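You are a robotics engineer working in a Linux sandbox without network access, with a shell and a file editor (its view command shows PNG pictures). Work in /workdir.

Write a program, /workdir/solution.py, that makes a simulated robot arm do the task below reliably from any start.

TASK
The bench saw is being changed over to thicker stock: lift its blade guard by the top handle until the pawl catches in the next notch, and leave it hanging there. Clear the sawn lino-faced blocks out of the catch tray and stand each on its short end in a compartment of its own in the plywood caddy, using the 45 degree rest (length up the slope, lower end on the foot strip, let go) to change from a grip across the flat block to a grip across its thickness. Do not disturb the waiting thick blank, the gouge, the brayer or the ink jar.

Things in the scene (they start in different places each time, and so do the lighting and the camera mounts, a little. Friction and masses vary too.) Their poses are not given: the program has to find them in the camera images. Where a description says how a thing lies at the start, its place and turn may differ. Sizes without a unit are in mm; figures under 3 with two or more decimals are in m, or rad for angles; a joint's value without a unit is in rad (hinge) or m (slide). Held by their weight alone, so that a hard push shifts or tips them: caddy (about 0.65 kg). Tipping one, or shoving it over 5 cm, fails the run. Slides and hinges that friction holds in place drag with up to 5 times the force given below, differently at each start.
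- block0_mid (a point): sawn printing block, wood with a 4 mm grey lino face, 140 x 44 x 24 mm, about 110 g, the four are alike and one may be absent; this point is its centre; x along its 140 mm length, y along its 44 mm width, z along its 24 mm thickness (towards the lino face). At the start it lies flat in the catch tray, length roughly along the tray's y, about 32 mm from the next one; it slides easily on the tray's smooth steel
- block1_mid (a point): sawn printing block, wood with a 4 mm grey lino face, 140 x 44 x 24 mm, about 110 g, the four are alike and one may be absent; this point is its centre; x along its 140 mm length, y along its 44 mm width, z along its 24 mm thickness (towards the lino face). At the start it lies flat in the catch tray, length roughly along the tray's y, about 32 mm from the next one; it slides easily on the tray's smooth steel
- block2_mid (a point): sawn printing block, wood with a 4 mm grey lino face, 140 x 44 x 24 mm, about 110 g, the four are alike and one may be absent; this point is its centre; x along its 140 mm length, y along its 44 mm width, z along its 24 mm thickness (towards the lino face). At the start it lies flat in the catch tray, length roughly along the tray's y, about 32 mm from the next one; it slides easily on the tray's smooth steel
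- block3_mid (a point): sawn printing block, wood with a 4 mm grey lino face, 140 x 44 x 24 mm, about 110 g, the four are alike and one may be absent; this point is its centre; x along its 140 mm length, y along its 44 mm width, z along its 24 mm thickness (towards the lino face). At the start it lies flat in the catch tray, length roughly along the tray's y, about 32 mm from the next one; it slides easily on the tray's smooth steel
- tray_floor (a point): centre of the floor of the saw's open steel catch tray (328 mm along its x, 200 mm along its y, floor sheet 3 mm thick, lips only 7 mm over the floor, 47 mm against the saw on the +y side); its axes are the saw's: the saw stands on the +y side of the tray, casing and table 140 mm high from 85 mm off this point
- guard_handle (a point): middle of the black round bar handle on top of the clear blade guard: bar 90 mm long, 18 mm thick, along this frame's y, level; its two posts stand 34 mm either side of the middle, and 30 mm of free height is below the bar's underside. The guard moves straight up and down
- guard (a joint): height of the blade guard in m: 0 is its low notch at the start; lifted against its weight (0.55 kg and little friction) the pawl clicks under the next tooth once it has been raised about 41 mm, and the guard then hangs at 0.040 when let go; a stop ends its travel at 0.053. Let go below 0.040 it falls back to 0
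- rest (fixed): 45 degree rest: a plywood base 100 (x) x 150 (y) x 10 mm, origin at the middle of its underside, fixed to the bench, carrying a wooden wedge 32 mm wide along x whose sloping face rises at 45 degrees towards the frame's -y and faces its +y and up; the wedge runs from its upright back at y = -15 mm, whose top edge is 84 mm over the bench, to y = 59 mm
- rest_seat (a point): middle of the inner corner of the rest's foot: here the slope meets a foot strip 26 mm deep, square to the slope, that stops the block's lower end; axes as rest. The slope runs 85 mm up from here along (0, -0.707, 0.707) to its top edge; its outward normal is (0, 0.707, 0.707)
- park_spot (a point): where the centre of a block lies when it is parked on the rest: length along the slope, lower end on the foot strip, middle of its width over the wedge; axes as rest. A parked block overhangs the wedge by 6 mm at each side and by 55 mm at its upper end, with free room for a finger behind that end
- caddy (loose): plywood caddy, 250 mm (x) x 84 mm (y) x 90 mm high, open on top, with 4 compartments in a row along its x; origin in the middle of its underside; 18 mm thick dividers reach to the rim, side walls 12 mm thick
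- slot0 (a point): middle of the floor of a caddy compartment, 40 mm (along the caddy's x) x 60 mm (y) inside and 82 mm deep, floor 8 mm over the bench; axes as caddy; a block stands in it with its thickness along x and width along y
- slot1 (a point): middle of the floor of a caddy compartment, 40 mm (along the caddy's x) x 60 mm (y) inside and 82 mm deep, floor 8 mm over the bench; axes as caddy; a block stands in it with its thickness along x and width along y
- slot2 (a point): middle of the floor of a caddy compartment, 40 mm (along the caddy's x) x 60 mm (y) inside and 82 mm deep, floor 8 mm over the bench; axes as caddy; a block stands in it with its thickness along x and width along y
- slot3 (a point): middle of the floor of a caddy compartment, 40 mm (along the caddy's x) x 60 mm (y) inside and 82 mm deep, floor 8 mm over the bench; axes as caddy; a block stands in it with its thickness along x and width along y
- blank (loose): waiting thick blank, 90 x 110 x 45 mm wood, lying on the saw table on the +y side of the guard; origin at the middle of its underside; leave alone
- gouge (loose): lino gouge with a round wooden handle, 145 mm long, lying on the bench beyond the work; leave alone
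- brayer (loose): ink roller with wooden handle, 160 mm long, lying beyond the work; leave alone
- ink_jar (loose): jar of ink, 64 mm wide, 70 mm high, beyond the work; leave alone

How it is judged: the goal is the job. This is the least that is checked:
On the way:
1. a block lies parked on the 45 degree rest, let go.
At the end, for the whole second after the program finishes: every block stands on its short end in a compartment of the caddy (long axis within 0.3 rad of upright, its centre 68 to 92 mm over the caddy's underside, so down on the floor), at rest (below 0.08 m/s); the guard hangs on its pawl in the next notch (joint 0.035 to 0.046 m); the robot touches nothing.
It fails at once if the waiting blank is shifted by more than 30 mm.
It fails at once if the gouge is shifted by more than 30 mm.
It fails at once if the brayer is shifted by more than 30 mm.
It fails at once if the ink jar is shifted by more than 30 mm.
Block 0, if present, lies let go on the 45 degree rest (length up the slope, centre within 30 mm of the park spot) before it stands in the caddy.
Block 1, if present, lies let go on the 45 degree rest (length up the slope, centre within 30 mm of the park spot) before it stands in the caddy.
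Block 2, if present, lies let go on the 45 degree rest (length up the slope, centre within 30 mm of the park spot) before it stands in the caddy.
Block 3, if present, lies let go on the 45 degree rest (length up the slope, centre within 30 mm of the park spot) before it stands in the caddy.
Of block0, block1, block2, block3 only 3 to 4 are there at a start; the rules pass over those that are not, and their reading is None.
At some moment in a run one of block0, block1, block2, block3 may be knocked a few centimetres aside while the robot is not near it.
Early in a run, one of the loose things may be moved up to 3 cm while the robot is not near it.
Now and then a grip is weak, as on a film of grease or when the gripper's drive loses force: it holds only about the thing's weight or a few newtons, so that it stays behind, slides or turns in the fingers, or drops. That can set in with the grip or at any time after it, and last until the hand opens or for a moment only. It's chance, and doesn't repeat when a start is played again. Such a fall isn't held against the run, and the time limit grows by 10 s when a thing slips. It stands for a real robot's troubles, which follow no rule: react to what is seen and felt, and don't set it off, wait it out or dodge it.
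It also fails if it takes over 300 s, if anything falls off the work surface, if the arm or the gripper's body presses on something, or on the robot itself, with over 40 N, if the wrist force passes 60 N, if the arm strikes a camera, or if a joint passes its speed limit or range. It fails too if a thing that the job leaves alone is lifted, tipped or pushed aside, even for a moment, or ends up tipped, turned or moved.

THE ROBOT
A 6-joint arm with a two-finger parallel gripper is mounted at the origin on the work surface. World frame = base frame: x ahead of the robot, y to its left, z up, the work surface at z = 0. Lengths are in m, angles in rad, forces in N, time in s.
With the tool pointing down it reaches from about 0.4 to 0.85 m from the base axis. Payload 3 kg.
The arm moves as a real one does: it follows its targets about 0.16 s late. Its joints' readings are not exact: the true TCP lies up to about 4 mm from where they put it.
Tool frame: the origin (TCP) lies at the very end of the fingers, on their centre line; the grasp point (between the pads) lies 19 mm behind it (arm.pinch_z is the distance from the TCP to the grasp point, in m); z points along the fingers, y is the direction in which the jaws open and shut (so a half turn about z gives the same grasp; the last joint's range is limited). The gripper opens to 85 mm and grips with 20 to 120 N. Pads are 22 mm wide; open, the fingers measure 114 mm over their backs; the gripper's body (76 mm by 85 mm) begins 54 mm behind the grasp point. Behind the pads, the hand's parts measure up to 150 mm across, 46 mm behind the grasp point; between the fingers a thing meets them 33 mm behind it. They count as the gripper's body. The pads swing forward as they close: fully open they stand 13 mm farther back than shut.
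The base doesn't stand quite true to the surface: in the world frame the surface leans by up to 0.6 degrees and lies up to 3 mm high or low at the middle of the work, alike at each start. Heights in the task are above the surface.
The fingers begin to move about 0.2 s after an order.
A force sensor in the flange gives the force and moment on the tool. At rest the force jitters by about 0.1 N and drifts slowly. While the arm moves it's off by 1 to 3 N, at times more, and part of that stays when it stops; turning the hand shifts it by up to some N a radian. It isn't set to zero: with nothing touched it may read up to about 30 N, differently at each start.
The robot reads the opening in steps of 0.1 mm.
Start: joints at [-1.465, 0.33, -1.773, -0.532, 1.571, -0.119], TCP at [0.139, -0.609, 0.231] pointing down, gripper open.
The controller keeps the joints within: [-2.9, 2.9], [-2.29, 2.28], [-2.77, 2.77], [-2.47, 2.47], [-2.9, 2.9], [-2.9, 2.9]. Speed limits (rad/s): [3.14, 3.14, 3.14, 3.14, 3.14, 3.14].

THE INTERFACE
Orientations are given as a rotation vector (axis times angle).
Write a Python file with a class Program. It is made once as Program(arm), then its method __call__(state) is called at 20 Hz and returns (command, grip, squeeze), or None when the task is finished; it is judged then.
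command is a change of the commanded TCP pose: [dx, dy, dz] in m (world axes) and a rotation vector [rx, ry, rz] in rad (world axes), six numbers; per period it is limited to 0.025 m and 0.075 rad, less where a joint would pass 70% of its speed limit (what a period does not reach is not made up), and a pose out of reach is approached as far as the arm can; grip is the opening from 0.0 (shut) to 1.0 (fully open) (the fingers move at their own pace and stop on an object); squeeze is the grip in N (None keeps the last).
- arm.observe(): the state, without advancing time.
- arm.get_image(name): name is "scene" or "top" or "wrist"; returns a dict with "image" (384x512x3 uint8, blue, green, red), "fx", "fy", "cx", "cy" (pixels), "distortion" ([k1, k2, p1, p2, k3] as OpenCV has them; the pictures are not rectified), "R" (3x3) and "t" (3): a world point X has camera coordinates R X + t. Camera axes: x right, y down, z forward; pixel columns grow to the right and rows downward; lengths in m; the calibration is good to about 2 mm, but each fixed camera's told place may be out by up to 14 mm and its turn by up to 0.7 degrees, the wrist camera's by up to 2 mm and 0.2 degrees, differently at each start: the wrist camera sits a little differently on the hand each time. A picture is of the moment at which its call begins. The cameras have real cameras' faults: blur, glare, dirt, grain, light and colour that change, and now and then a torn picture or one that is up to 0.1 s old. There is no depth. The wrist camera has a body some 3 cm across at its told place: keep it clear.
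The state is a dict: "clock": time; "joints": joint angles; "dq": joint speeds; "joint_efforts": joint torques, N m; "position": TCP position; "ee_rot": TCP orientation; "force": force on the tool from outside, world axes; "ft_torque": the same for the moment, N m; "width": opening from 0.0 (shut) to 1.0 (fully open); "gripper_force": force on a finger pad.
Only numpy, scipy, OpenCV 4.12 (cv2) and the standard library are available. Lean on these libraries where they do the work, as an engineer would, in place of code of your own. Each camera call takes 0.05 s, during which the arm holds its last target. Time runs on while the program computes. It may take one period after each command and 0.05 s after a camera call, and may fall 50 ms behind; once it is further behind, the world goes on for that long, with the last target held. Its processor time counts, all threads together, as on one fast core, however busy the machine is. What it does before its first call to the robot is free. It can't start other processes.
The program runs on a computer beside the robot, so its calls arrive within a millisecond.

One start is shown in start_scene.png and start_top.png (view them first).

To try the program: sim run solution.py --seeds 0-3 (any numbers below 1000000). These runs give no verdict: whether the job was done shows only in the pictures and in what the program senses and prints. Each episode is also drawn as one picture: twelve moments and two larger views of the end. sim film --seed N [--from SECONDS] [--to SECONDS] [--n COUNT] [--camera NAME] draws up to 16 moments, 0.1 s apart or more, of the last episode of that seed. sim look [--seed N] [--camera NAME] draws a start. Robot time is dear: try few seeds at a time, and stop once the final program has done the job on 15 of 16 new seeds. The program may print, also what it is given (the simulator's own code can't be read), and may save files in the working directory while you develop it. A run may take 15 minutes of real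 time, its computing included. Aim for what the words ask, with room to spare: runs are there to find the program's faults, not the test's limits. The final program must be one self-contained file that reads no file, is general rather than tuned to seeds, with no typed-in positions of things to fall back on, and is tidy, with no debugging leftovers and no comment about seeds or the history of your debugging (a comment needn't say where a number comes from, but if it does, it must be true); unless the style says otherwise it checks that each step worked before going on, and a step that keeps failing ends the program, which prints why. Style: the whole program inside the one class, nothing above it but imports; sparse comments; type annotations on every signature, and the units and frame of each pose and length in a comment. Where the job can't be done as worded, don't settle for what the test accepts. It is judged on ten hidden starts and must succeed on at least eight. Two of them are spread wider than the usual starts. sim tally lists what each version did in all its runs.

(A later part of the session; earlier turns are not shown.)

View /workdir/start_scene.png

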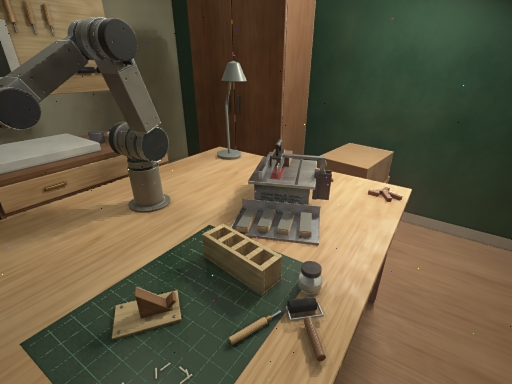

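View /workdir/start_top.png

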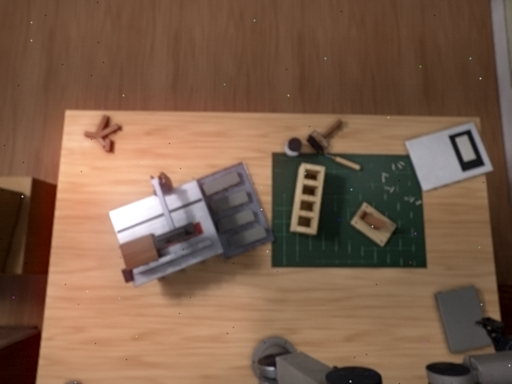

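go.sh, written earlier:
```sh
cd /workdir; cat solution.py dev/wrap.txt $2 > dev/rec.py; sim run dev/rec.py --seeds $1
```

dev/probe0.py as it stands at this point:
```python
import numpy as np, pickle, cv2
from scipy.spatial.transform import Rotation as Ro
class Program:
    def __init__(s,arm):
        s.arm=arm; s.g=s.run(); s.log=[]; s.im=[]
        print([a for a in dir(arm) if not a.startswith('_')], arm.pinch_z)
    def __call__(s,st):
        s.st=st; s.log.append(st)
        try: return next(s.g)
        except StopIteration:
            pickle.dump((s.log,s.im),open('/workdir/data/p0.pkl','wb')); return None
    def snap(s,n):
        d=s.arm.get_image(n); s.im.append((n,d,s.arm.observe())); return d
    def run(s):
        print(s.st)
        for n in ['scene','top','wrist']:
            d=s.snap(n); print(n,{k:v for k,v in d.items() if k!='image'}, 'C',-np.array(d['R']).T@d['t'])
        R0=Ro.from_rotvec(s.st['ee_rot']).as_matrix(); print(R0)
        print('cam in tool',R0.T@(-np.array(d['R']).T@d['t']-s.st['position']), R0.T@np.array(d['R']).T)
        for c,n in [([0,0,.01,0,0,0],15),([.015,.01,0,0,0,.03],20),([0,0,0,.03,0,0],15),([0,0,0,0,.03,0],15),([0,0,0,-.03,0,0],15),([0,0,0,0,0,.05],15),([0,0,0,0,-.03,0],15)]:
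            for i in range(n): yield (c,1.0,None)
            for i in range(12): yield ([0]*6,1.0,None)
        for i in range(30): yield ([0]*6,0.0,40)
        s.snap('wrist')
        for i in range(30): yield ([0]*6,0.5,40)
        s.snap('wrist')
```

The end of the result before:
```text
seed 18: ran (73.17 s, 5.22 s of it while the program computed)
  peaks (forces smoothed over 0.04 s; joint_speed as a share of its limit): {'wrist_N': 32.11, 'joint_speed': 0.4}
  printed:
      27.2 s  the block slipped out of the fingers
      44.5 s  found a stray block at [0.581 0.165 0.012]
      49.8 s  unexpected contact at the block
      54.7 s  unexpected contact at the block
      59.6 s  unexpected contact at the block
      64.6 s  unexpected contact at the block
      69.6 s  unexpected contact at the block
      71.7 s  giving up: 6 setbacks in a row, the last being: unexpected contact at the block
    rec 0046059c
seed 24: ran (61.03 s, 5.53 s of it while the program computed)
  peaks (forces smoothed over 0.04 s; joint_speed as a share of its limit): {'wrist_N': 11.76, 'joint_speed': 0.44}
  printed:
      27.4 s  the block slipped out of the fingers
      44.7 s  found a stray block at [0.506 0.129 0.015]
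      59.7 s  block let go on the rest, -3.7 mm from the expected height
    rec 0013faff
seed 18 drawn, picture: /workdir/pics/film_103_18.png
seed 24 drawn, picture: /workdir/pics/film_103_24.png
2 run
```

```bash
cd /workdir && python3 - <<'E'
t=open('dev/wall.txt').read()
t=t.replace("s.did = 1; s.loose = []; s.total = 1; s.check_tray = lambda: s.pause(1)","s.did = 1")
t=t.replace("    def run(s):","""    def choose_block(s):
        if hasattr(s, 'did'): s.loose = [b for b in s.loose if not s.in_tray(b)]
        return (yield from Rec.choose_block(s))
    def run(s):""")
open('dev/wall.txt','w').write(t)
E
bash dev/go.sh 18,24 dev/wall.txt
```

```text
seed 18: ran (81.18 s, 6.58 s of it while the program computed)
  peaks (forces smoothed over 0.04 s; joint_speed as a share of its limit): {'wrist_N': 20.57, 'joint_speed': 0.4}
  printed:
      27.0 s  the block slipped out of the fingers
      50.0 s  found a stray block at [ 0.46  -0.405  0.012]
      50.0 s  shifting a hemmed-in block by 160 mm
      65.8 s  found a stray block at [ 0.305 -0.366  0.012]
      79.9 s  block let go on the rest, -0.5 mm from the expected height
    rec 0046059c
seed 24: ran (83.2 s, 7.9 s of it while the program computed)
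  peaks (forces smoothed over 0.04 s; joint_speed as a share of its limit): {'wrist_N': 10.44, 'joint_speed': 0.54}
  printed:
      27.7 s  the block slipped out of the fingers
      51.4 s  found a stray block at [ 0.516 -0.397  0.011]
      51.4 s  shifting a hemmed-in block by 160 mm
      67.6 s  found a stray block at [ 0.365 -0.353  0.012]
      81.9 s  block let go on the rest, -3.8 mm from the expected height
    rec 0013faff
seed 18 drawn, picture: /workdir/pics/film_105_18.png
seed 24 drawn, picture: /workdir/pics/film_105_24.png
2 run
```

```bash
cd /workdir && cp solution.py dev/pre_tidy.py && sed -n 1,400p solution.py
```

```bash
cd /workdir && sed -n 400,700p solution.py; awk 'length>120{print FILENAME":"FNR": "length}' solution.py | wc -l; python3 - <<'E'
import re
s=open('solution.py').read()
for n in re.findall(r'def (\w+)',s)+re.findall(r'^    ([A-Z_]+)',s,re.M):
    if len(re.findall(r'\b'+n+r'\b',s))<2: print('unused',n)
E
```

```text
import itertools
from collections.abc import Generator, Iterable, Sequence
from operator import itemgetter
from typing import Any

import cv2
import numpy as np
from numpy.typing import ArrayLike
from scipy.ndimage import maximum_filter
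from scipy.spatial.transform import Rotation


class Program:
    """Raises the saw's guard, then moves each block from the tray over the rest into the caddy.

    Lengths are in m, angles in rad and forces in N, and poses (4x4) and points are in the world
    frame, unless a comment says otherwise. A solid is a box: (pose of its centre, half sizes).
    A tool pose is that of the TCP. Things are found by fitting their edges to wrist pictures.
    """

    class Setback(Exception):
        """A step did not work and may be tried again."""

    PERIOD = 0.05  # s
    TIME_LIMIT, SLIP_TIME = 297.0, 10.0  # s: for the job, and granted on top for each slip
    # m: shoulder height, upper arm, forearm, wrist link, sideways offset, wrist to TCP
    LINKS = (0.27552, 0.3619, 0.31484, 0.23202, 0.07419, 0.2269)
    JOINT_RANGE = np.array([2.9, 2.28, 2.77, 2.47, 2.9, 2.9])  # rad
    STROKE = 0.085  # m, jaws fully open
    LIGHT, FIRM = 20.0, 45.0  # N, squeeze while the thing gripped cannot give way, and for carrying
    CREEP = 0.017  # m/s, wherever a contact may come
    HEADROOM = 0.075  # m over the bench, kept free on the way for the things to leave alone
    HALF = np.array([0.070, 0.022, 0.012])  # m, half sizes of a block in its own frame
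    SLOTS = (-0.087, -0.029, 0.029, 0.087)  # m along the caddy's x
    HANDLE = (-0.028, 0.205, 0.266)  # m, saw frame (on the bench under the tray's centre), guard low
    NOTCH = 0.040  # m, rise of the guard
    WORK = ((0.56, 0.0, 0.0), (0.30, 0.62))  # m, centre and half sizes of the bench area searched
    MIX = np.array([[1 / 3, 1 / 3, 1 / 3], [-1.5, 0, 1.5], [-1, 2, -1]], np.float32)  # BGR to brightness, warmth, green
    MAT = -0.25  # the cutting mat's warmth less its green is below this
    FAINT, SEEN, SURE = 0.35, 0.42, 0.5  # least edge scores (0 to 1), for the more and the less expected
    # Expected errors of a start pose, in the thing's own frame: m along x, y, z, rad about them
    UPRIGHT = (0.02, 0.02, 0.0003, 0.001, 0.001, 0.2)
    FREE = (0.02, 0.02, 0.02, 0.2, 0.2, 0.2)

    def __init__(self, arm: Any) -> None:
        cv2.setNumThreads(1)
        self.arm = arm
        self.make_models()
        self.state: dict = {}
        self.target = np.eye(4)  # commanded tool pose
        self.opening = self.STROKE  # m, commanded
        self.squeeze = self.LIGHT
        self.tare = np.zeros(3)  # N, world axes
        self.saw = self.rest = self.caddy = np.eye(4)
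        self.eye = np.zeros(3)  # m, the wrist camera in the tool frame
        self.eye_error = 0.0  # m along the tool's y, from the camera's told place to its true one
        self.first_views: list[dict] = []
        self.loose: list[np.ndarray] = []  # poses of the blocks outside the caddy and the hand
        self.stowed: dict[int, np.ndarray] = {}  # slot: pose of its block
        self.held: np.ndarray | None = None  # pose of the held block in the tool frame
        self.held_width = 0.0  # m
        self.missed: list[np.ndarray] = []  # points where a pick has failed
        self.clutter: list = []  # solids round the other things on the mat, near a stray block
        self.sides = itertools.cycle((1, -1))  # a stray is looked at from the other side the next time
        self.slips = 0
        self.total = 3  # blocks known to be there
        self.steps = self.run()

    def __call__(self, state: dict) -> tuple | None:
        self.state = state
        busy = self.loose or self.held is not None
        if state["clock"] > self.TIME_LIMIT + (self.SLIP_TIME * self.slips if busy else 0):
            self.report("giving up: out of time")
            return None
        return next(self.steps, None)

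    # ---------------------------------------------------------------- the job

    def run(self) -> Generator:
        self.target = self.chain(self.state["joints"])[0]
        self.calibrate()
        try:
            yield from self.persist(self.locate, 3)
            yield from self.persist(self.raise_guard, 5)
            yield from self.persist(self.view_caddy, 3)
            yield from self.clear_tray()
            self.report(f"done: guard raised, {len(self.stowed)} blocks in the caddy")
        except self.Setback as why:
            self.report(f"giving up: {why}")
        yield from self.pause(4)

    def report(self, text: str) -> None:
        print(f"{self.state['clock']:6.1f} s  {text}")

    def persist(self, step: Any, tries: int) -> Generator:
        for _ in range(tries):
            try:
                return (yield from step())
            except self.Setback as why:
                self.report(str(why))
                yield from self.withdraw()
        raise self.Setback(f"{step.__name__} failed {tries} times")

    def calibrate(self) -> None:
        """Finds the wrist camera's sideways mounting error from its picture of the open fingers."""
        view, tool = self.snap(), self.tool()
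        view["free"][:] = 1
        self.eye = self.apply(np.linalg.inv(tool), view["eye"])
        seen, score = self.fit(self.fingers, tool, [view], (0.002, 0.003, 0.002, 1e-5, 1e-5, 1e-5), 5)
        if score > self.SEEN:
            self.eye_error = np.clip((np.linalg.inv(seen) @ tool)[1, 3], -0.003, 0.003)

    def survey(self) -> Generator:
        views = []
        bearings = (-0.65, -0.2, 0.22, 0.62)  # rad about the base
        for bearing in bearings[::-1 if self.target[1, 3] > 0 else 1]:
            tcp = (0.54 * np.cos(bearing), 0.54 * np.sin(bearing), 0.37)  # m, world
            views.append((yield from self.look(self.pose(tcp, (0, 0, bearing)) @ self.down)))
        return views

    def locate(self) -> Generator:
        views = yield from self.survey()
        self.saw = self.find(self.saw_model, views, *self.WORK, np.arange(0, 2 * np.pi, 0.05))
        self.rest = self.find(self.rest_model, views, *self.WORK, np.arange(0, 2 * np.pi, 0.07))
        self.caddy = self.find(self.caddy_model, views, *self.WORK, np.arange(-np.pi / 2, np.pi / 2, 0.05))
        self.first_views = views

    def raise_guard(self) -> Generator:
        low = self.saw @ self.pose(self.HANDLE)
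        turns = [self.pose((0, 0, -0.023), (0, 0, a)) @ self.down for a in (-np.pi / 2, np.pi / 2)]
        grip = next((g for g in turns if self.solve(low @ g) is not None), turns[0])  # tool in handle frame
        hover = self.lifted(low @ grip, 0.102)
        handle, raised = self.see_guard((yield from self.look(hover, 0.055)))
        if raised:
            return
        yield from self.descend(handle @ grip, [(0.04, 0.12), (0, 0.05)], "the guard's handle")
        gripped = yield from self.catch_handle()
        yield from self.hoist(gripped + self.NOTCH - 0.008, 0.05)
        yield from self.hoist(gripped + self.NOTCH + 0.005, 0.02)
        yield from self.pause(6)
        yield from self.hoist(gripped + self.NOTCH + 0.005, -0.02)
        yield from self.release(0.055)
        yield from self.slide(hover, 0.15, 15)
        if not self.see_guard((yield from self.look(hover, 0.055)))[1]:
            raise self.Setback("the guard did not stay up")
        self.report("guard hangs in the next notch")

    def catch_handle(self) -> Generator:
        """Grips the handle and returns the TCP's height (m, world) at that moment.

        The jaws shut while the hand rises, or they would wedge the guard against its lower stop.
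        """
        yield from self.release(0.03)
        yield from self.pause(6)
        for _ in range(14):
            self.opening = max(self.opening - 0.003, 0)
            yield from self.tick(self.lifted(self.target, 0.002))
            if self.state["gripper_force"] > 2 and self.width() > 0.012:
                self.opening = 0.0
                return self.state["position"][2]
        raise self.Setback("the jaws did not meet the guard's handle")

    def clear_tray(self) -> Generator:
        setbacks, trouble = 0, None
        while True:
            try:
                yield from self.take_stock(trouble)
                if not self.loose:
                    return
                block = yield from self.choose_block()
                if not self.is_parked(block):
                    yield from self.pick(block, self.parkings())
                    block = yield from self.park()
                yield from self.stow(block)
                setbacks, trouble = 0, None
            except self.Setback as why:
                self.report(str(why))
                yield from self.recover()
                setbacks, trouble = setbacks + 1, self.state["position"]
                if setbacks >= 6:
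                    raise self.Setback(f"{setbacks} setbacks in a row, the last being: {why}") from why

    def take_stock(self, trouble: np.ndarray | None) -> Generator:
        """Accounts for every block; `trouble` is the point where the last try went wrong, if it did."""
        at_rest, at_caddy = (trouble is not None and np.linalg.norm(trouble[:2] - thing[:2, 3]) < 0.25
                             for thing in (self.rest, self.caddy))
        if at_rest:
            yield from self.check_rest()
        if any(map(self.is_parked, self.loose)):
            return
        yield from self.check_tray()
        if not self.loose or at_caddy and self.missing():
            yield from self.check_caddy()
        if self.missing() and (trouble is not None or not self.loose):
            yield from self.find_stray()
            if self.missing() and not self.loose:
                raise self.Setback("a block is missing and cannot be found")

    def missing(self) -> bool:
        return len(self.loose) + len(self.stowed) < self.total

    def choose_block(self) -> Generator:
        """Pose of the block to move next: strays first, then the easiest in the tray."""
        for _ in range(4):
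            costs = []
            for block in self.loose:
                if self.is_parked(block):
                    return block
                if plan := self.plan_grasp(block, self.parkings()):
                    way = np.linalg.norm(block[:3, 3] - self.rest[:3, 3])
                    costs.append((plan[0] + 0.5 * way + 3 * self.in_tray(block) + 2 * self.misses(block), block))
            if costs:
                return min(costs, key=itemgetter(0))[1]
            yield from self.make_room()
        raise self.Setback("no block has room for the fingers")

    def park(self) -> Generator:
        """Lays the held block on the rest and returns its pose there."""
        hover = self.lifted(self.plan_place(self.held, self.parkings())[1], 0.07)
        self.see_held([(yield from self.look(hover))])
        _, tool, spot = self.plan_place(self.held, self.parkings())
        tool = self.pose(0.003 * (self.rest @ self.seat)[:3, 0]) @ tool  # meet the slope before the foot strip
        yield from self.travel(self.lifted(tool, 0.06), 0.2)
        yield from self.descend(tool, [(0.022, 0.08), (0.012, self.CREEP)], "the rest")
        gap = yield from self.touch_down(tool)
        yield from self.release(self.held_width + 0.026)
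        self.loose.append(spot)
        yield from self.slide(self.target @ self.pose((0, 0, -0.06)), 0.18, 15)
        self.report(f"block let go on the rest, {1000 * gap:+.1f} mm from the expected height")
        return spot

    def stow(self, block: np.ndarray) -> Generator:
        free = [i for i in (3, 2, 1, 0) if i not in self.stowed]
        if not free:
            raise self.Setback("no compartment is free")
        slot = free[0]
        yield from self.pick(block, self.standings(slot), by_end=True)
        for _ in range(3):
            gap = yield from self.insert(slot)
            if gap < 0.025:
                break
            self.report(f"the block was stopped {1000 * gap:.0f} mm short in compartment {slot}")
            yield from self.slide(self.lifted(self.target, 0.115 - gap), 0.07, 12)
        else:
            raise self.Setback("the block does not go into its compartment")
        yield from self.release(self.held_width + 0.015)
        yield from self.settle()
        yield from self.slide(self.lifted(self.target, 0.085), 0.1, 10)
        self.check_slot([(yield from self.look(self.target))], slot, expected=True)
        if slot not in self.stowed:
            raise self.Setback("the block is not seen standing in its compartment")
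        self.report(f"block stands in compartment {slot}, let go {1000 * gap:+.1f} mm from the expected height")

    def insert(self, slot: int) -> Generator:
        """Lowers the held block into a compartment until it meets something; returns the way (m) left."""
        rise = 0.107  # m: brings the block's lower end 25 mm over the rim
        above, views = self.lifted(self.plan_place(self.held, self.standings(slot))[1], rise), []
        for aside in (0.11, 0.075):  # m: two backgrounds, so that their edges are not taken for the block's
            views.append((yield from self.look(above @ self.pose((-aside, 0, 0)))))
        self.see_held(views)
        self.see_caddy(views)
        tool = self.plan_place(self.held, self.standings(slot))[1]
        yield from self.descend(tool, [(rise, 0.11)], "the caddy")
        for height, speed in ((0.094, 0.06), (0.074, self.CREEP), (0.04, 0.06), (0.006, self.CREEP)):
            if not (yield from self.slide(self.lifted(tool, height), speed)):
                return self.state["position"][2] - tool[2, 3]
        return (yield from self.touch_down(tool))

    def pick(self, block: np.ndarray, spots: list, by_end: bool = False) -> Generator:
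        """Grips the block so that it can be put at one of the poses `spots`, and lifts it clear."""
        back = 0.062 if by_end else 0.09  # m from the grasp along the fingers
        for looks in range(3):
            plan = self.plan_grasp(block, spots, by_end)
            if not plan:
                raise self.Setback("the block has no room for the fingers")
            _, tool, opening, size, depth = plan
            hover = tool @ self.pose((0, 0, -back))
            turn, shift = self.difference(hover, self.target)
            if looks and np.linalg.norm(turn) < 0.12 and np.linalg.norm(shift) < 0.025:
                break
            block = self.see_block(block, (yield from self.look(hover, opening)))
            if by_end and not self.is_parked(block):
                raise self.Setback("the block does not lie parked on the rest")
        if by_end:
            tool = self.pose(0.002 * (self.rest @ self.seat)[:3, 2]) @ tool  # rather lift the block than press it on the wedge
        yield from self.travel(tool @ self.pose((0, 0, -depth - 0.007)), 0.2)
        self.opening = opening
        try:
            yield from self.descend(tool, [(0, 0.04 if by_end else self.CREEP)], "the block")
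            self.loose = [b for b in self.loose if b is not block]
            yield from self.clamp(size)
        except self.Setback:
            self.missed.append(block[:3, 3])
            raise
        self.held, self.held_width = np.linalg.inv(self.tool()) @ block, self.width()
        self.held[1, 3] = 0
        rise = max(0.05, self.HEADROOM + 0.02 - self.apply(block, self.corners)[:, 2].min())
        ways = [self.lifted(self.target @ self.pose((x, 0, 0)), rise) for x in (0, 0.02, -0.02, 0.04, -0.04)]
        clear = ways[np.argmax([min(self.room(way, size, self.obstacles(), self.held), 0.022) for way in ways])]
        yield from self.slide(self.lifted(self.target, 0.016), 0.06, 45)
        self.squeeze = self.FIRM
        yield from self.pause(3)
        if self.state["gripper_force"] < self.LIGHT / 2:
            self.held, self.squeeze, self.slips = None, self.LIGHT, self.slips + 1
            self.loose.append(block)
            yield from self.slide(self.lifted(tool, 0.003), self.CREEP)
            raise self.Setback("the grip is too weak to carry the block")
        if not (yield from self.slide(clear, 0.12, 25)):
            raise self.Setback("the block is caught on something")

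    def make_room(self) -> Generator:
        """Shifts one of the hemmed-in blocks to where the fingers fit round it."""
        options = []
        for block, quarter, flip, lean in itertools.product(self.loose, range(4), (0, np.pi), (0, -0.35, 0.35)):
            others, top = self.obstacles(block) + self.clutter, self.apply(block, self.corners)[:, 2].max()
            # Frame on the bench under the block, with y the way it is to go
            way = self.pose((*block[:2, 3], 0), (0, 0, self.yaw(block) + quarter * np.pi / 2))
            hand = self.down @ self.pose(turn=(0, 0, flip))
            if not self.in_tray(block):
                act, lengths = self.push, (0.03, 0.06, 0.09, 0.12, 0.16)
                tool = way @ self.pose((0, -0.028 - self.HALF[1 - quarter % 2], 0.012), (0, lean, 0)) @ hand
            elif quarter % 2 == 0 and lean == 0:
                act, lengths = self.drag, (0.01, 0.016, 0.022)
                tool = way @ self.pose((0, -0.016, top), (-0.1, 0, 0)) @ hand
            else:
                continue
            for length in (0, *lengths):
                shift = self.pose(length * way[:3, 1])
                moved = shift @ block
                if (self.room(self.lifted(shift @ tool, 0.003), 0.03 * self.in_tray(block), others) < 0.002
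                        or length and self.distance(self.apply(moved, self.corners * (1, 0.8, 0.2)), others).min() < 0
                        or np.hypot(*moved[:2, 3]) > max(np.hypot(*block[:2, 3]) + 0.025, 0.6)):
                    break
                grips = [self.pose((*moved[:2, 3], top - 0.013), (0, 0, self.yaw(block) + a)) @ self.down for a in (0, np.pi)]
                room = max(self.room(grip, 0.062, others) for grip in grips)
                if length:
                    merit = min(room, 0.01) - 0.01 * length - 1e-4 * np.abs(self.solve(tool, 0) - self.state["joints"]).sum()
                    options.append((merit, act, block, tool, shift[:3, 3]))
        if not options:
            self.loose, self.clutter = [], []  # to be looked at afresh
            raise self.Setback("no block has room for the fingers, and none can be shifted")
        _, act, block, tool, shift = max(options, key=itemgetter(0))
        self.report(f"shifting a hemmed-in block by {1000 * np.linalg.norm(shift):.0f} mm")
        yield from act(block, tool, shift)

    def drag(self, block: np.ndarray, tool: np.ndarray, shift: np.ndarray) -> Generator:
        """Slides a block over the tray by opening the jaws with one fingertip pressed on its top."""
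        start = 0.026  # m: from this opening on, the fingertips draw back as they open
        self.opening, self.squeeze = start, self.LIGHT
        yield from self.travel(self.lifted(tool, 0.07))
        yield from self.descend(tool, [(0.012, 0.1)], "the block")
        yield from self.settle()
        for _ in range(220):
            push = self.state["force"][2] - self.tare[2]
            self.opening += 0.001 * (push > 1.5)
            if self.opening > start + 2 * np.linalg.norm(shift) + 0.002 or push > 30 or self.target[2, 3] < tool[2, 3] - 0.016:
                break
            yield from self.tick(self.lifted(self.target, -0.00025 * (push < 5)))
        yield from self.slide(self.lifted(self.target, 0.1), 0.12, np.inf)
        yield from self.check_tray()

    def push(self, block: np.ndarray, tool: np.ndarray, shift: np.ndarray) -> Generator:
        """Pushes a block over the bench with the backs of the shut fingers."""
        self.opening = 0.0
        yield from self.travel(self.lifted(tool, 0.1))
        yield from self.descend(tool, [(0.045, 0.1), (0, self.CREEP)], "the side of the block")
        yield from self.settle()
        yield from self.slide(self.pose(shift * (1 + 0.014 / np.linalg.norm(shift))) @ tool, 0.035, 5.5)
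        moved = self.pose(self.target[:3, 3] - tool[:3, 3]) @ block
        yield from self.slide(self.lifted(self.target, 0.1), 0.1, 15)
        self.loose = [b for b in self.loose if b is not block]
        yield from self.inspect(moved)

    def recover(self) -> Generator:
        """Empties the hand, onto the rest if a block is still in it."""
        if self.held is not None:
            try:
                yield from self.slide(self.lifted(self.target, 0.05), 0.08, 30)
                yield from self.park()
            except self.Setback as why:
                self.report(str(why))
        yield from self.withdraw()

    def withdraw(self) -> Generator:
        """Lets go of what is held, as low down as it will go, and backs away."""
        held, self.held = self.held, None
        yield from self.settle()
        if held is not None:
            lowest = self.apply(self.target @ held, self.corners)[:, 2].min()
            yield from self.slide(self.lifted(self.target, -lowest - 0.005), self.CREEP)
        yield from self.release(max(self.opening, min(self.width() + 0.012, self.STROKE)))
        yield from self.settle()
        yield from self.slide(self.target @ self.pose((0, 0, -0.045)), 0.08, 15)
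        rise = self.HEADROOM + 0.04 - self.target[2, 3]
        yield from self.slide(self.lifted(self.target, max(rise, 0.01)), 0.1, 15)

    # ---------------------------------------------------------------- looking for things

    def look(self, tool: np.ndarray, opening: float = STROKE) -> Generator:
        if self.held is None and tool is not self.target:
```

```text
        if self.held is None and tool is not self.target:
            self.opening = opening
        yield from self.travel(tool)
        yield from self.settle()
        return self.snap()

    def look_from(self, frame: np.ndarray, eye: ArrayLike, yaws: Sequence[float], tilt: float = 0.0) -> Generator:
        """A view down from `eye` (m, in `frame`), the hand at the first yaw that is free and leaning back by `tilt`."""
        for rise, yaw in itertools.product((0, 0.05, 0.1, 0.15), yaws):
            camera = self.pose(self.apply(frame, eye) + (0, 0, rise), (0, 0, self.yaw(frame) + yaw))
            tool = camera @ self.pose(turn=(0, tilt, 0)) @ self.down @ self.pose(-self.eye)
            if self.room(tool, self.STROKE, self.obstacles()) > 0.018:
                return (yield from self.look(tool))
        raise self.Setback("there is no place to look from")

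    def find(self, model: dict, views: list, centre: ArrayLike, half: ArrayLike, yaws: np.ndarray,
             others: Sequence = ()) -> np.ndarray:
        """Pose of a thing standing on the bench within `half` (m, x and y) of `centre`."""
        shapes = [(model["outline"], self.pose(turn=(0, 0, yaw))) for yaw in yaws]
        starts = self.search(shapes, views, centre, half, 0.004, 40)
        starts = [s for s in starts if self.likeness(model, s, views, others) > 0.5][:6]
        fits = [self.fit(model, s, views, self.UPRIGHT, 5, others) for s in starts]
        if not fits:
            raise self.Setback(f"the {model['name']} is not seen")
        pose = max(fits, key=lambda fit: fit[1] + 0.4 * self.likeness(model, fit[0], views, others))[0]
        starts = [pose @ self.pose((x, 0, 0), (0, 0, yaw)) for x in (0, -0.004, 0.004) for yaw in (0, -0.025, 0.025)]
        pose, score = self.best_fit(model, starts, views, self.UPRIGHT, 5, others)
        if score < self.FAINT:
            raise self.Setback(f"the {model['name']} is not seen (score {score:.2f})")
        return pose

    def see_guard(self, view: dict) -> tuple[np.ndarray, bool]:
        """Pose of the handle, and whether it hangs in the upper notch."""
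        starts = [self.saw @ self.pose(np.add(self.HANDLE, (0, 0, z))) for z in (0, self.NOTCH)]
        handle, score = self.best_fit(self.guard_model, starts, [view], (0.01, 0.01, 0.001, 0.002, 0.002, 0.01), 9)
        if score < self.FAINT:
            raise self.Setback(f"the guard is not seen (score {score:.2f})")
        return handle, handle[2, 3] > starts[0][2, 3] + self.NOTCH / 2

    def see_caddy(self, views: list, within: float = 0.04) -> None:
        """Finds the caddy again, `within` m of where it was."""
        others = self.bodies(self.stowed.values())
        if self.held is not None:
            others += self.bodies(view["tool"] @ self.held for view in views)
        old, yaws = self.caddy, self.yaw(self.caddy) + np.arange(-0.3, 0.31, 0.04)
        self.caddy = self.find(self.caddy_model, views, old[:3, 3], (within, within), yaws, others)
        self.stowed = {i: self.caddy @ np.linalg.inv(old) @ b for i, b in self.stowed.items()}

    def check_slot(self, views: list, slot: int, expected: bool) -> None:
        """Notes whether a block stands in the compartment."""
        self.stowed.pop(slot, None)
        others = self.placed(self.caddy_model, self.caddy) + self.bodies(self.stowed.values())
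        starts = [self.standings(slot)[0] @ self.pose((0, y, z)) for y in (0, -0.009, 0.009) for z in (0, -0.009, 0.009)]
        block, score = self.best_fit(self.block, starts, views, (0.002, 0.005, 0.005, 0.1, 0.06, 0.06), 5, others)
        if 2 * score - self.rim_through(block, views) > (0.48 if expected else 0.62):
            self.stowed[slot] = block

    def rim_through(self, block: np.ndarray, views: list) -> float:
        """Edge score of the parts of the caddy's rim that the block would hide."""
        worth = [0.5]
        for view in views:
            rim = self.apply(self.caddy, self.visible(view, self.caddy_model, self.caddy, ()))
            rim = rim[(rim[:, 3, 2] > 0.05) & self.hidden(view["eye"], rim[:, 3], [(block, self.HALF - 0.002)])]
            if len(rim):
                worth.extend(self.match(view, rim, 2)[1])
        return float(np.mean(worth))

    def see_block(self, block: np.ndarray, view: dict) -> np.ndarray:
        """The loose block's pose, measured again from close by."""
        self.loose = [b for b in self.loose if b is not block]
        others = self.bodies(self.loose) + self.placed(self.rest_model, self.rest) + self.placed(self.caddy_model, self.caddy)
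        if self.is_parked(block):
            spread, shifts = (0.004, 0.01, 0.007, 0.02, 0.04, 0.1), (0, -0.007, 0.007, -0.013, 0.013)
            starts = [block @ self.pose((0, y, z), (0, 0, yaw)) for y in shifts for z in shifts[:3] for yaw in (0, -0.07, 0.07)]
        else:
            ray = (view["eye"] - block[:3, 3]) / (view["eye"] - block[:3, 3])[2]
            spread, rises = self.resting(block), (0,) if self.in_tray(block) else (0, -0.004, 0.004, -0.008)
            starts = [self.pose(rise * ray) @ block @ self.pose((x, 0, 0)) for rise in rises for x in (0, -0.007, 0.007)]
        seen, score = self.best_fit(self.block, starts, [view], spread, 6, others)
        if score < self.FAINT:
            raise self.Setback(f"the block is not where it was (score {score:.2f})")
        seen = self.lifted(seen, max(-0.001 - self.apply(seen, self.corners)[:, 2].min(), 0))
        self.loose.append(seen)
        return seen

    def see_held(self, views: list) -> None:
        """Measures how the block has slid or turned between the pads."""
        views = [self.reframed(view, view["tool"]) for view in views]
        for view in views:
            view["free"] = cv2.rectangle(view["free"].copy(), (225, 3), (345, 300), 1, -1)  # between the fingers
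        if abs(self.held[2, 0]) > 0.7:  # held by its end
            slides, turns = [(0, 0, z) for z in (0, 0.009, 0.018)], (0.05, 0.1, 0.16, 0.24, 0.34, 0.45, 0.6)
        else:
            slides, turns = [(0.005 * i, 0, 0.003) for i in range(-9, 7)], (0.17, 0.37, 0.6)
        across_width = abs(self.held[1, 1]) > 0.7
        spread = (0.006, 0.002, 0.004, 0.003, 0.04, 0.003) if across_width else (0.004, 0.004, 0.002, 0.003, 0.003, 0.03)
        pads, fits = self.pose((0, 0, -0.012)), []
        for slide, turn in itertools.product(slides, (0, *turns, *np.negative(turns))):
            start = pads @ self.pose(turn=(0, turn, 0)) @ np.linalg.inv(pads) @ self.pose(slide) @ self.held
            block, score = self.fit(self.block, start, views, spread, 8)
            fits.append((score - min(0.25 * abs(turn), 0.05) - min(2 * np.linalg.norm(slide), 0.03), block))
        score, block = max(fits, key=itemgetter(0))
        if score > self.FAINT:
            self.held = block

    def check_tray(self) -> Generator:
        views = []
        for eye, tilt in (((-0.08, -0.13, 0.32), 0.2), ((0.08, -0.21, 0.28), 0.5)):  # from the front, to see the wooden ends
            views.append((yield from self.look_from(self.saw, eye, (-np.pi / 2,), tilt)))
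        blocks, doubtful = self.see_tray(views)
        self.loose = blocks + [b for b in self.loose if not self.in_tray(b) and not self.overlaps(b, self.bodies(blocks))]
        self.total = min(4, max(self.total, len(blocks) - doubtful + len(self.stowed)))

    def see_tray(self, views: list) -> tuple[list, int]:
        """Poses of the blocks in the tray, and how many of them are doubtful."""
        local = [self.reframed(view, self.saw) for view in views]
        starts = []
        for shapes in self.tray_shapes:
            found = [self.saw @ s for s in self.search(shapes, local, (0, 0, 0), (0.15, 0.09), 0.002, 150)]
            starts += [s for s in found if self.in_tray(s)][:16]
        fits = [self.fit(self.block, s, views, self.resting(s), 4) for s in starts]
        blocks, doubtful = [], 0
        for block, score in sorted(fits, key=itemgetter(1), reverse=True):
            if score < self.SEEN or self.overlaps(block, self.bodies(blocks), 0.022):
                continue
            # Gaps and shadows have edges too, so a block in an odd pose must show both good edges and wood.
            along, flat = abs(block[:3, 0] @ self.saw[:3, 1]) > 0.85, abs(block[2, 2]) > 0.9
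            wooden = self.woodiness(block, views, (0,) if along else (0, 1, 2)) > 0.2
            if sum((along and flat, score > self.SURE, wooden)) >= 2:
                blocks.append(block)
                doubtful += score < self.SURE
        return blocks, doubtful

    def check_rest(self) -> Generator:
        views = []
        for x in (-0.05, 0.07):
            views.append((yield from self.look_from(self.rest, (x, -0.03, 0.36), (0, np.pi / 2))))
        shifts = (0, -0.008, 0.008)
        starts = [spot @ self.pose((0, y, z)) for spot in self.parkings()[:2] for y in shifts for z in shifts]
        block, score = self.best_fit(self.block, starts, views, (0.005, 0.01, 0.01, 0.03, 0.05, 0.1), 6,
                                     self.placed(self.rest_model, self.rest))
        self.loose = [b for b in self.loose if not self.is_parked(b)]
        if score > self.SURE - 0.03 and self.is_parked(block):
            self.loose.append(block)

    def view_caddy(self) -> Generator:
        views = []
        for x, y in ((0.04, -0.09), (-0.04, -0.05)):
            views.append((yield from self.look_from(self.caddy, (x, y, 0.38), (-np.pi / 2, np.pi / 2))))
        self.see_caddy(views, 0.04 if self.stowed else 0.1)
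        return views

    def check_caddy(self) -> Generator:
        views = yield from self.view_caddy()
        for slot in range(4):
            self.check_slot(views, slot, expected=slot in self.stowed)

    def find_stray(self) -> Generator:
        """Looks for a block that has come to lie where the first survey showed none."""
        views = yield from self.survey()
        starts = [s for shapes, count in ((self.fallen, 40), (self.on_end, 20))
                  for s in self.search(shapes, views, *self.WORK, 0.004, count, self.first_views)]
        known, fresh = self.obstacles(), []
        for start in starts:
            if np.hypot(*start[:2, 3]) < 0.82:
                block, score = self.fit(self.block, start, views, self.FREE, 4, known)
                if not self.overlaps(block, known):
                    fresh.append((score - 0.5 * self.fit(self.block, block, self.first_views, [1e-4] * 6, 2, known)[1], block))
        for _, block in sorted(fresh, key=itemgetter(0), reverse=True)[:2]:
            if (yield from self.inspect(block)):
                return

    def inspect(self, guess: np.ndarray) -> Generator:
        """Looks for a block near the pose `guess` from close by; True if there is one."""
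        frame = self.pose((*guess[:2, 3], 0), (0, 0, np.arctan2(guess[1, 3], guess[0, 3])))
        views, known = [], self.obstacles()
        side = next(self.sides)
        for eye in ((0.09, -0.08 * side, 0.38), (-0.01, 0.05 * side, 0.38)):
            views.append((yield from self.look_from(frame, eye, (0,))))
        starts = [guess @ self.pose((x, 0, 0), (roll, 0, 0)) for x in (0, -0.012, 0.012) for roll in np.arange(0, np.pi, np.pi / 8)]
        starts += self.search(self.fallen, views, frame[:3, 3], (0.05, 0.05), 0.004, 8)
        fits = [self.fit(self.block, s, views, self.FREE, 6, known) for s in starts]
        fits = [f for f in fits if not self.overlaps(f[0], known) and self.likeness(self.block, f[0], views, known) > 0.85]
        block, score = max(fits, key=itemgetter(1), default=(guess, 0))
        if score < self.SURE:
            return False
        # Tilt and height are seen poorly, so a pose square on the bench is preferred if it fits about as well.
        axis = np.argmax(np.abs(block[2, :3]))
        square = self.pose(turn=np.cross(block[:3, axis] * np.sign(block[2, axis]), (0, 0, 1))) @ block
        square[:3, 3] = (*block[:2, 3], self.HALF[axis] + 0.003 * self.in_tray(block))
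        square, square_score = self.fit(self.block, square, views, self.resting(square), 5, known)
        lowest = self.apply(block, self.corners)[:, 2].min()
        self.loose.append(square if square_score > score - 0.06 else self.lifted(block, -lowest * (lowest < 0.007)))
        self.clutter = self.see_clutter(views, block[:3, 3])
        self.report(f"found a stray block at {self.loose[-1][:3, 3].round(3)}")
        return True

    def see_clutter(self, views: list, centre: np.ndarray) -> list:
        """Solids round the unknown things that lie on the green mat near the point `centre`."""
        cell, n = 0.002, 161  # m, cells along a side
        corner = self.pose((*centre[:2] - cell * (n // 2), 0.008))
        points = self.apply(corner, cell * np.mgrid[:1, :n, :n].reshape(3, -1).T[:, ::-1])
        known, colour, tint = self.obstacles(), np.zeros((n, n, 3)), np.full((n, n), np.inf)
        for view in views:  # each cell takes the greenest colour that a view shows there
            pixels = self.project(view, points.reshape(n, n, 3))[0]
            shown = (self.sample(view["free"], pixels) > 0) & ~self.hidden(view["eye"], points, known).reshape(n, n)
            here = self.sample(view["colour"], pixels)
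            greener = shown & (here @ (0, 1, -1) < tint)
            colour[greener], tint[greener] = here[greener], here[greener] @ (0, 1, -1)
        mat = cv2.morphologyEx((tint < self.MAT).astype(np.uint8), cv2.MORPH_OPEN, np.ones((3, 3)))
        if not mat.any():
            return []
        other = cv2.fillConvexPoly(np.zeros_like(mat), cv2.convexHull(cv2.findNonZero(mat)), 1) & ~mat
        other &= np.isfinite(tint) & (self.distance(points, known).reshape(n, n) > 0.005)
        count, labels = cv2.connectedComponents(cv2.morphologyEx(other, cv2.MORPH_OPEN, np.ones((5, 5))))
        solids = []
        for label in range(1, count):
            blob = (labels == label).astype(np.uint8)
            around = cv2.dilate(blob, np.ones((7, 7))) & mat
            inside = cv2.dilate(around, np.ones((9, 9))) & blob
            # Haze and shadow fade into the mat; things stand out from it.
            if around.any() and np.linalg.norm(np.median(colour[inside > 0], 0) - np.median(colour[around > 0], 0)) > 0.2:
                (x, y), size, angle = cv2.minAreaRect(cv2.findNonZero(blob))
                half = cell * (np.array([*size, min(*size, 35)]) / 2 + 1)  # taken to be as high as it is wide
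                solids.append((corner @ self.pose((cell * x, cell * y, half[2] - 0.008), (0, 0, np.radians(angle))), half))
        return solids

    def lying(self, yaws: np.ndarray, pitch: float, floor: float) -> list:
        """Search shapes of a block on its face or side, one end raised by `pitch`, `floor` m high."""
        shapes = []
        for roll in (0, np.pi / 2):
            tilt = self.pose(turn=(0, -pitch, 0)) @ self.pose(turn=(roll, 0, 0))
            tilt[2, 3] = floor - self.apply(tilt, self.corners)[:, 2].min()
            edges = self.box_edges(self.corners)
            up = np.argmax(tilt[2, :3] * (0.7, 1, 1))
            outline = edges[(edges[:, :, up] > 0).all(1)]
            shapes += [(outline, self.pose(turn=(0, 0, yaw)) @ tilt) for yaw in yaws]
        return shapes

    def is_parked(self, block: np.ndarray) -> bool:
        spot = self.parkings()[0]
        return np.linalg.norm(block[:3, 3] - spot[:3, 3]) < 0.022 and abs(block[:3, 0] @ spot[:3, 0]) > 0.97

    def in_tray(self, block: np.ndarray) -> bool:
        corners = self.apply(np.linalg.inv(self.saw) @ block, self.corners)  # m, saw frame
        return bool((np.abs(corners) < (0.169, 0.106, 0.055)).all() and np.abs(block[2, :3]).max() > 0.993 and corners[:, 2].min() < 0.012)

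    def overlaps(self, block: np.ndarray, solids: list, width: float = 0.0) -> bool:
        """Whether a solid comes within 4 mm of a strip `width` m wide along the block's middle."""
        strip = [(x, y, 0) for x in np.linspace(-0.06, 0.06, 7) for y in (-width / 2, 0, width / 2)]
        return bool(solids) and self.distance(self.apply(block, strip), solids).min() < 0.004

    def bodies(self, blocks: Iterable) -> list:
        return [(block, self.HALF) for block in blocks]

    @staticmethod
    def resting(block: np.ndarray) -> np.ndarray:
        """Expected errors (m, rad; block frame) of a block that can slide and turn on a level surface."""
        up = np.arange(3) == np.argmax(np.abs(block[2, :3]))
        return np.r_[np.where(up, 0.0012, 0.01), np.where(up, 0.1, 0.005)]

    # ---------------------------------------------------------------- planning

    def parkings(self) -> list:
        """Poses of a block on the rest, the first on its face and the second on its side."""
        slope = self.rest @ self.seat
        return [slope @ self.pose((0.07, 0, 0.022 if quarter % 2 else 0.012), (0, 0, end))
                @ self.pose(turn=(quarter * np.pi / 2, 0, 0)) for end in (0, np.pi) for quarter in range(4)]

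    def standings(self, slot: int) -> list:
        """Poses of a block standing in a compartment."""
        middle = self.caddy @ self.pose((self.SLOTS[slot], 0, 0.078))
        return [middle @ self.pose(turn=(0, 0, a)) @ self.pose(turn=(0, b, 0))
                for a in (0, np.pi) for b in (-np.pi / 2, np.pi / 2)]

    def plan_place(self, held: np.ndarray, spots: list, without: np.ndarray | None = None) -> tuple:
        """(cost, tool pose, block pose) of the best way to put down a block at `held` (tool frame)."""
        size = 2 * np.abs(held[1, :3]) @ self.HALF
        solids, now, options = self.obstacles(without), self.state["joints"], []
        for spot in spots:
            tool = spot @ np.linalg.inv(held)
            if tool[2, 2] < -0.35 and self.solve(self.lifted(tool, 0.11)) is not None:
                room = self.room(tool, size + 0.01, solids)
                if room > -0.012:
                    cost = 0.1 * np.abs(self.solve(tool) - now).sum() + tool[2, 2] + 60 * max(0.002 - room, 0)
                    options.append((cost, tool, spot))
        if not options:
            raise self.Setback("the block cannot be put down the way it is held")
        return min(options, key=itemgetter(0))

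    def plan_grasp(self, block: np.ndarray, spots: list, by_end: bool = False) -> tuple | None:
        """(cost, tool pose, opening, size gripped, depth), lengths in m, of the best grasp, or None."""
        solids, best = self.obstacles(block) + ([] if by_end else self.clutter), None
        for effort, grip, size, depth, end in self.grips:
            tool = block @ grip
            if best and effort - 2 > best[0]:
                break
            if tool[2, 2] > -0.55 or by_end and not (end and size < 0.03):
                continue
            if self.room(tool @ self.pose((0, 0, -0.09)), size + 0.018, solids) < 0.008:
                continue
32
unused __init__
unused __call__
unused comfort
unused L
```

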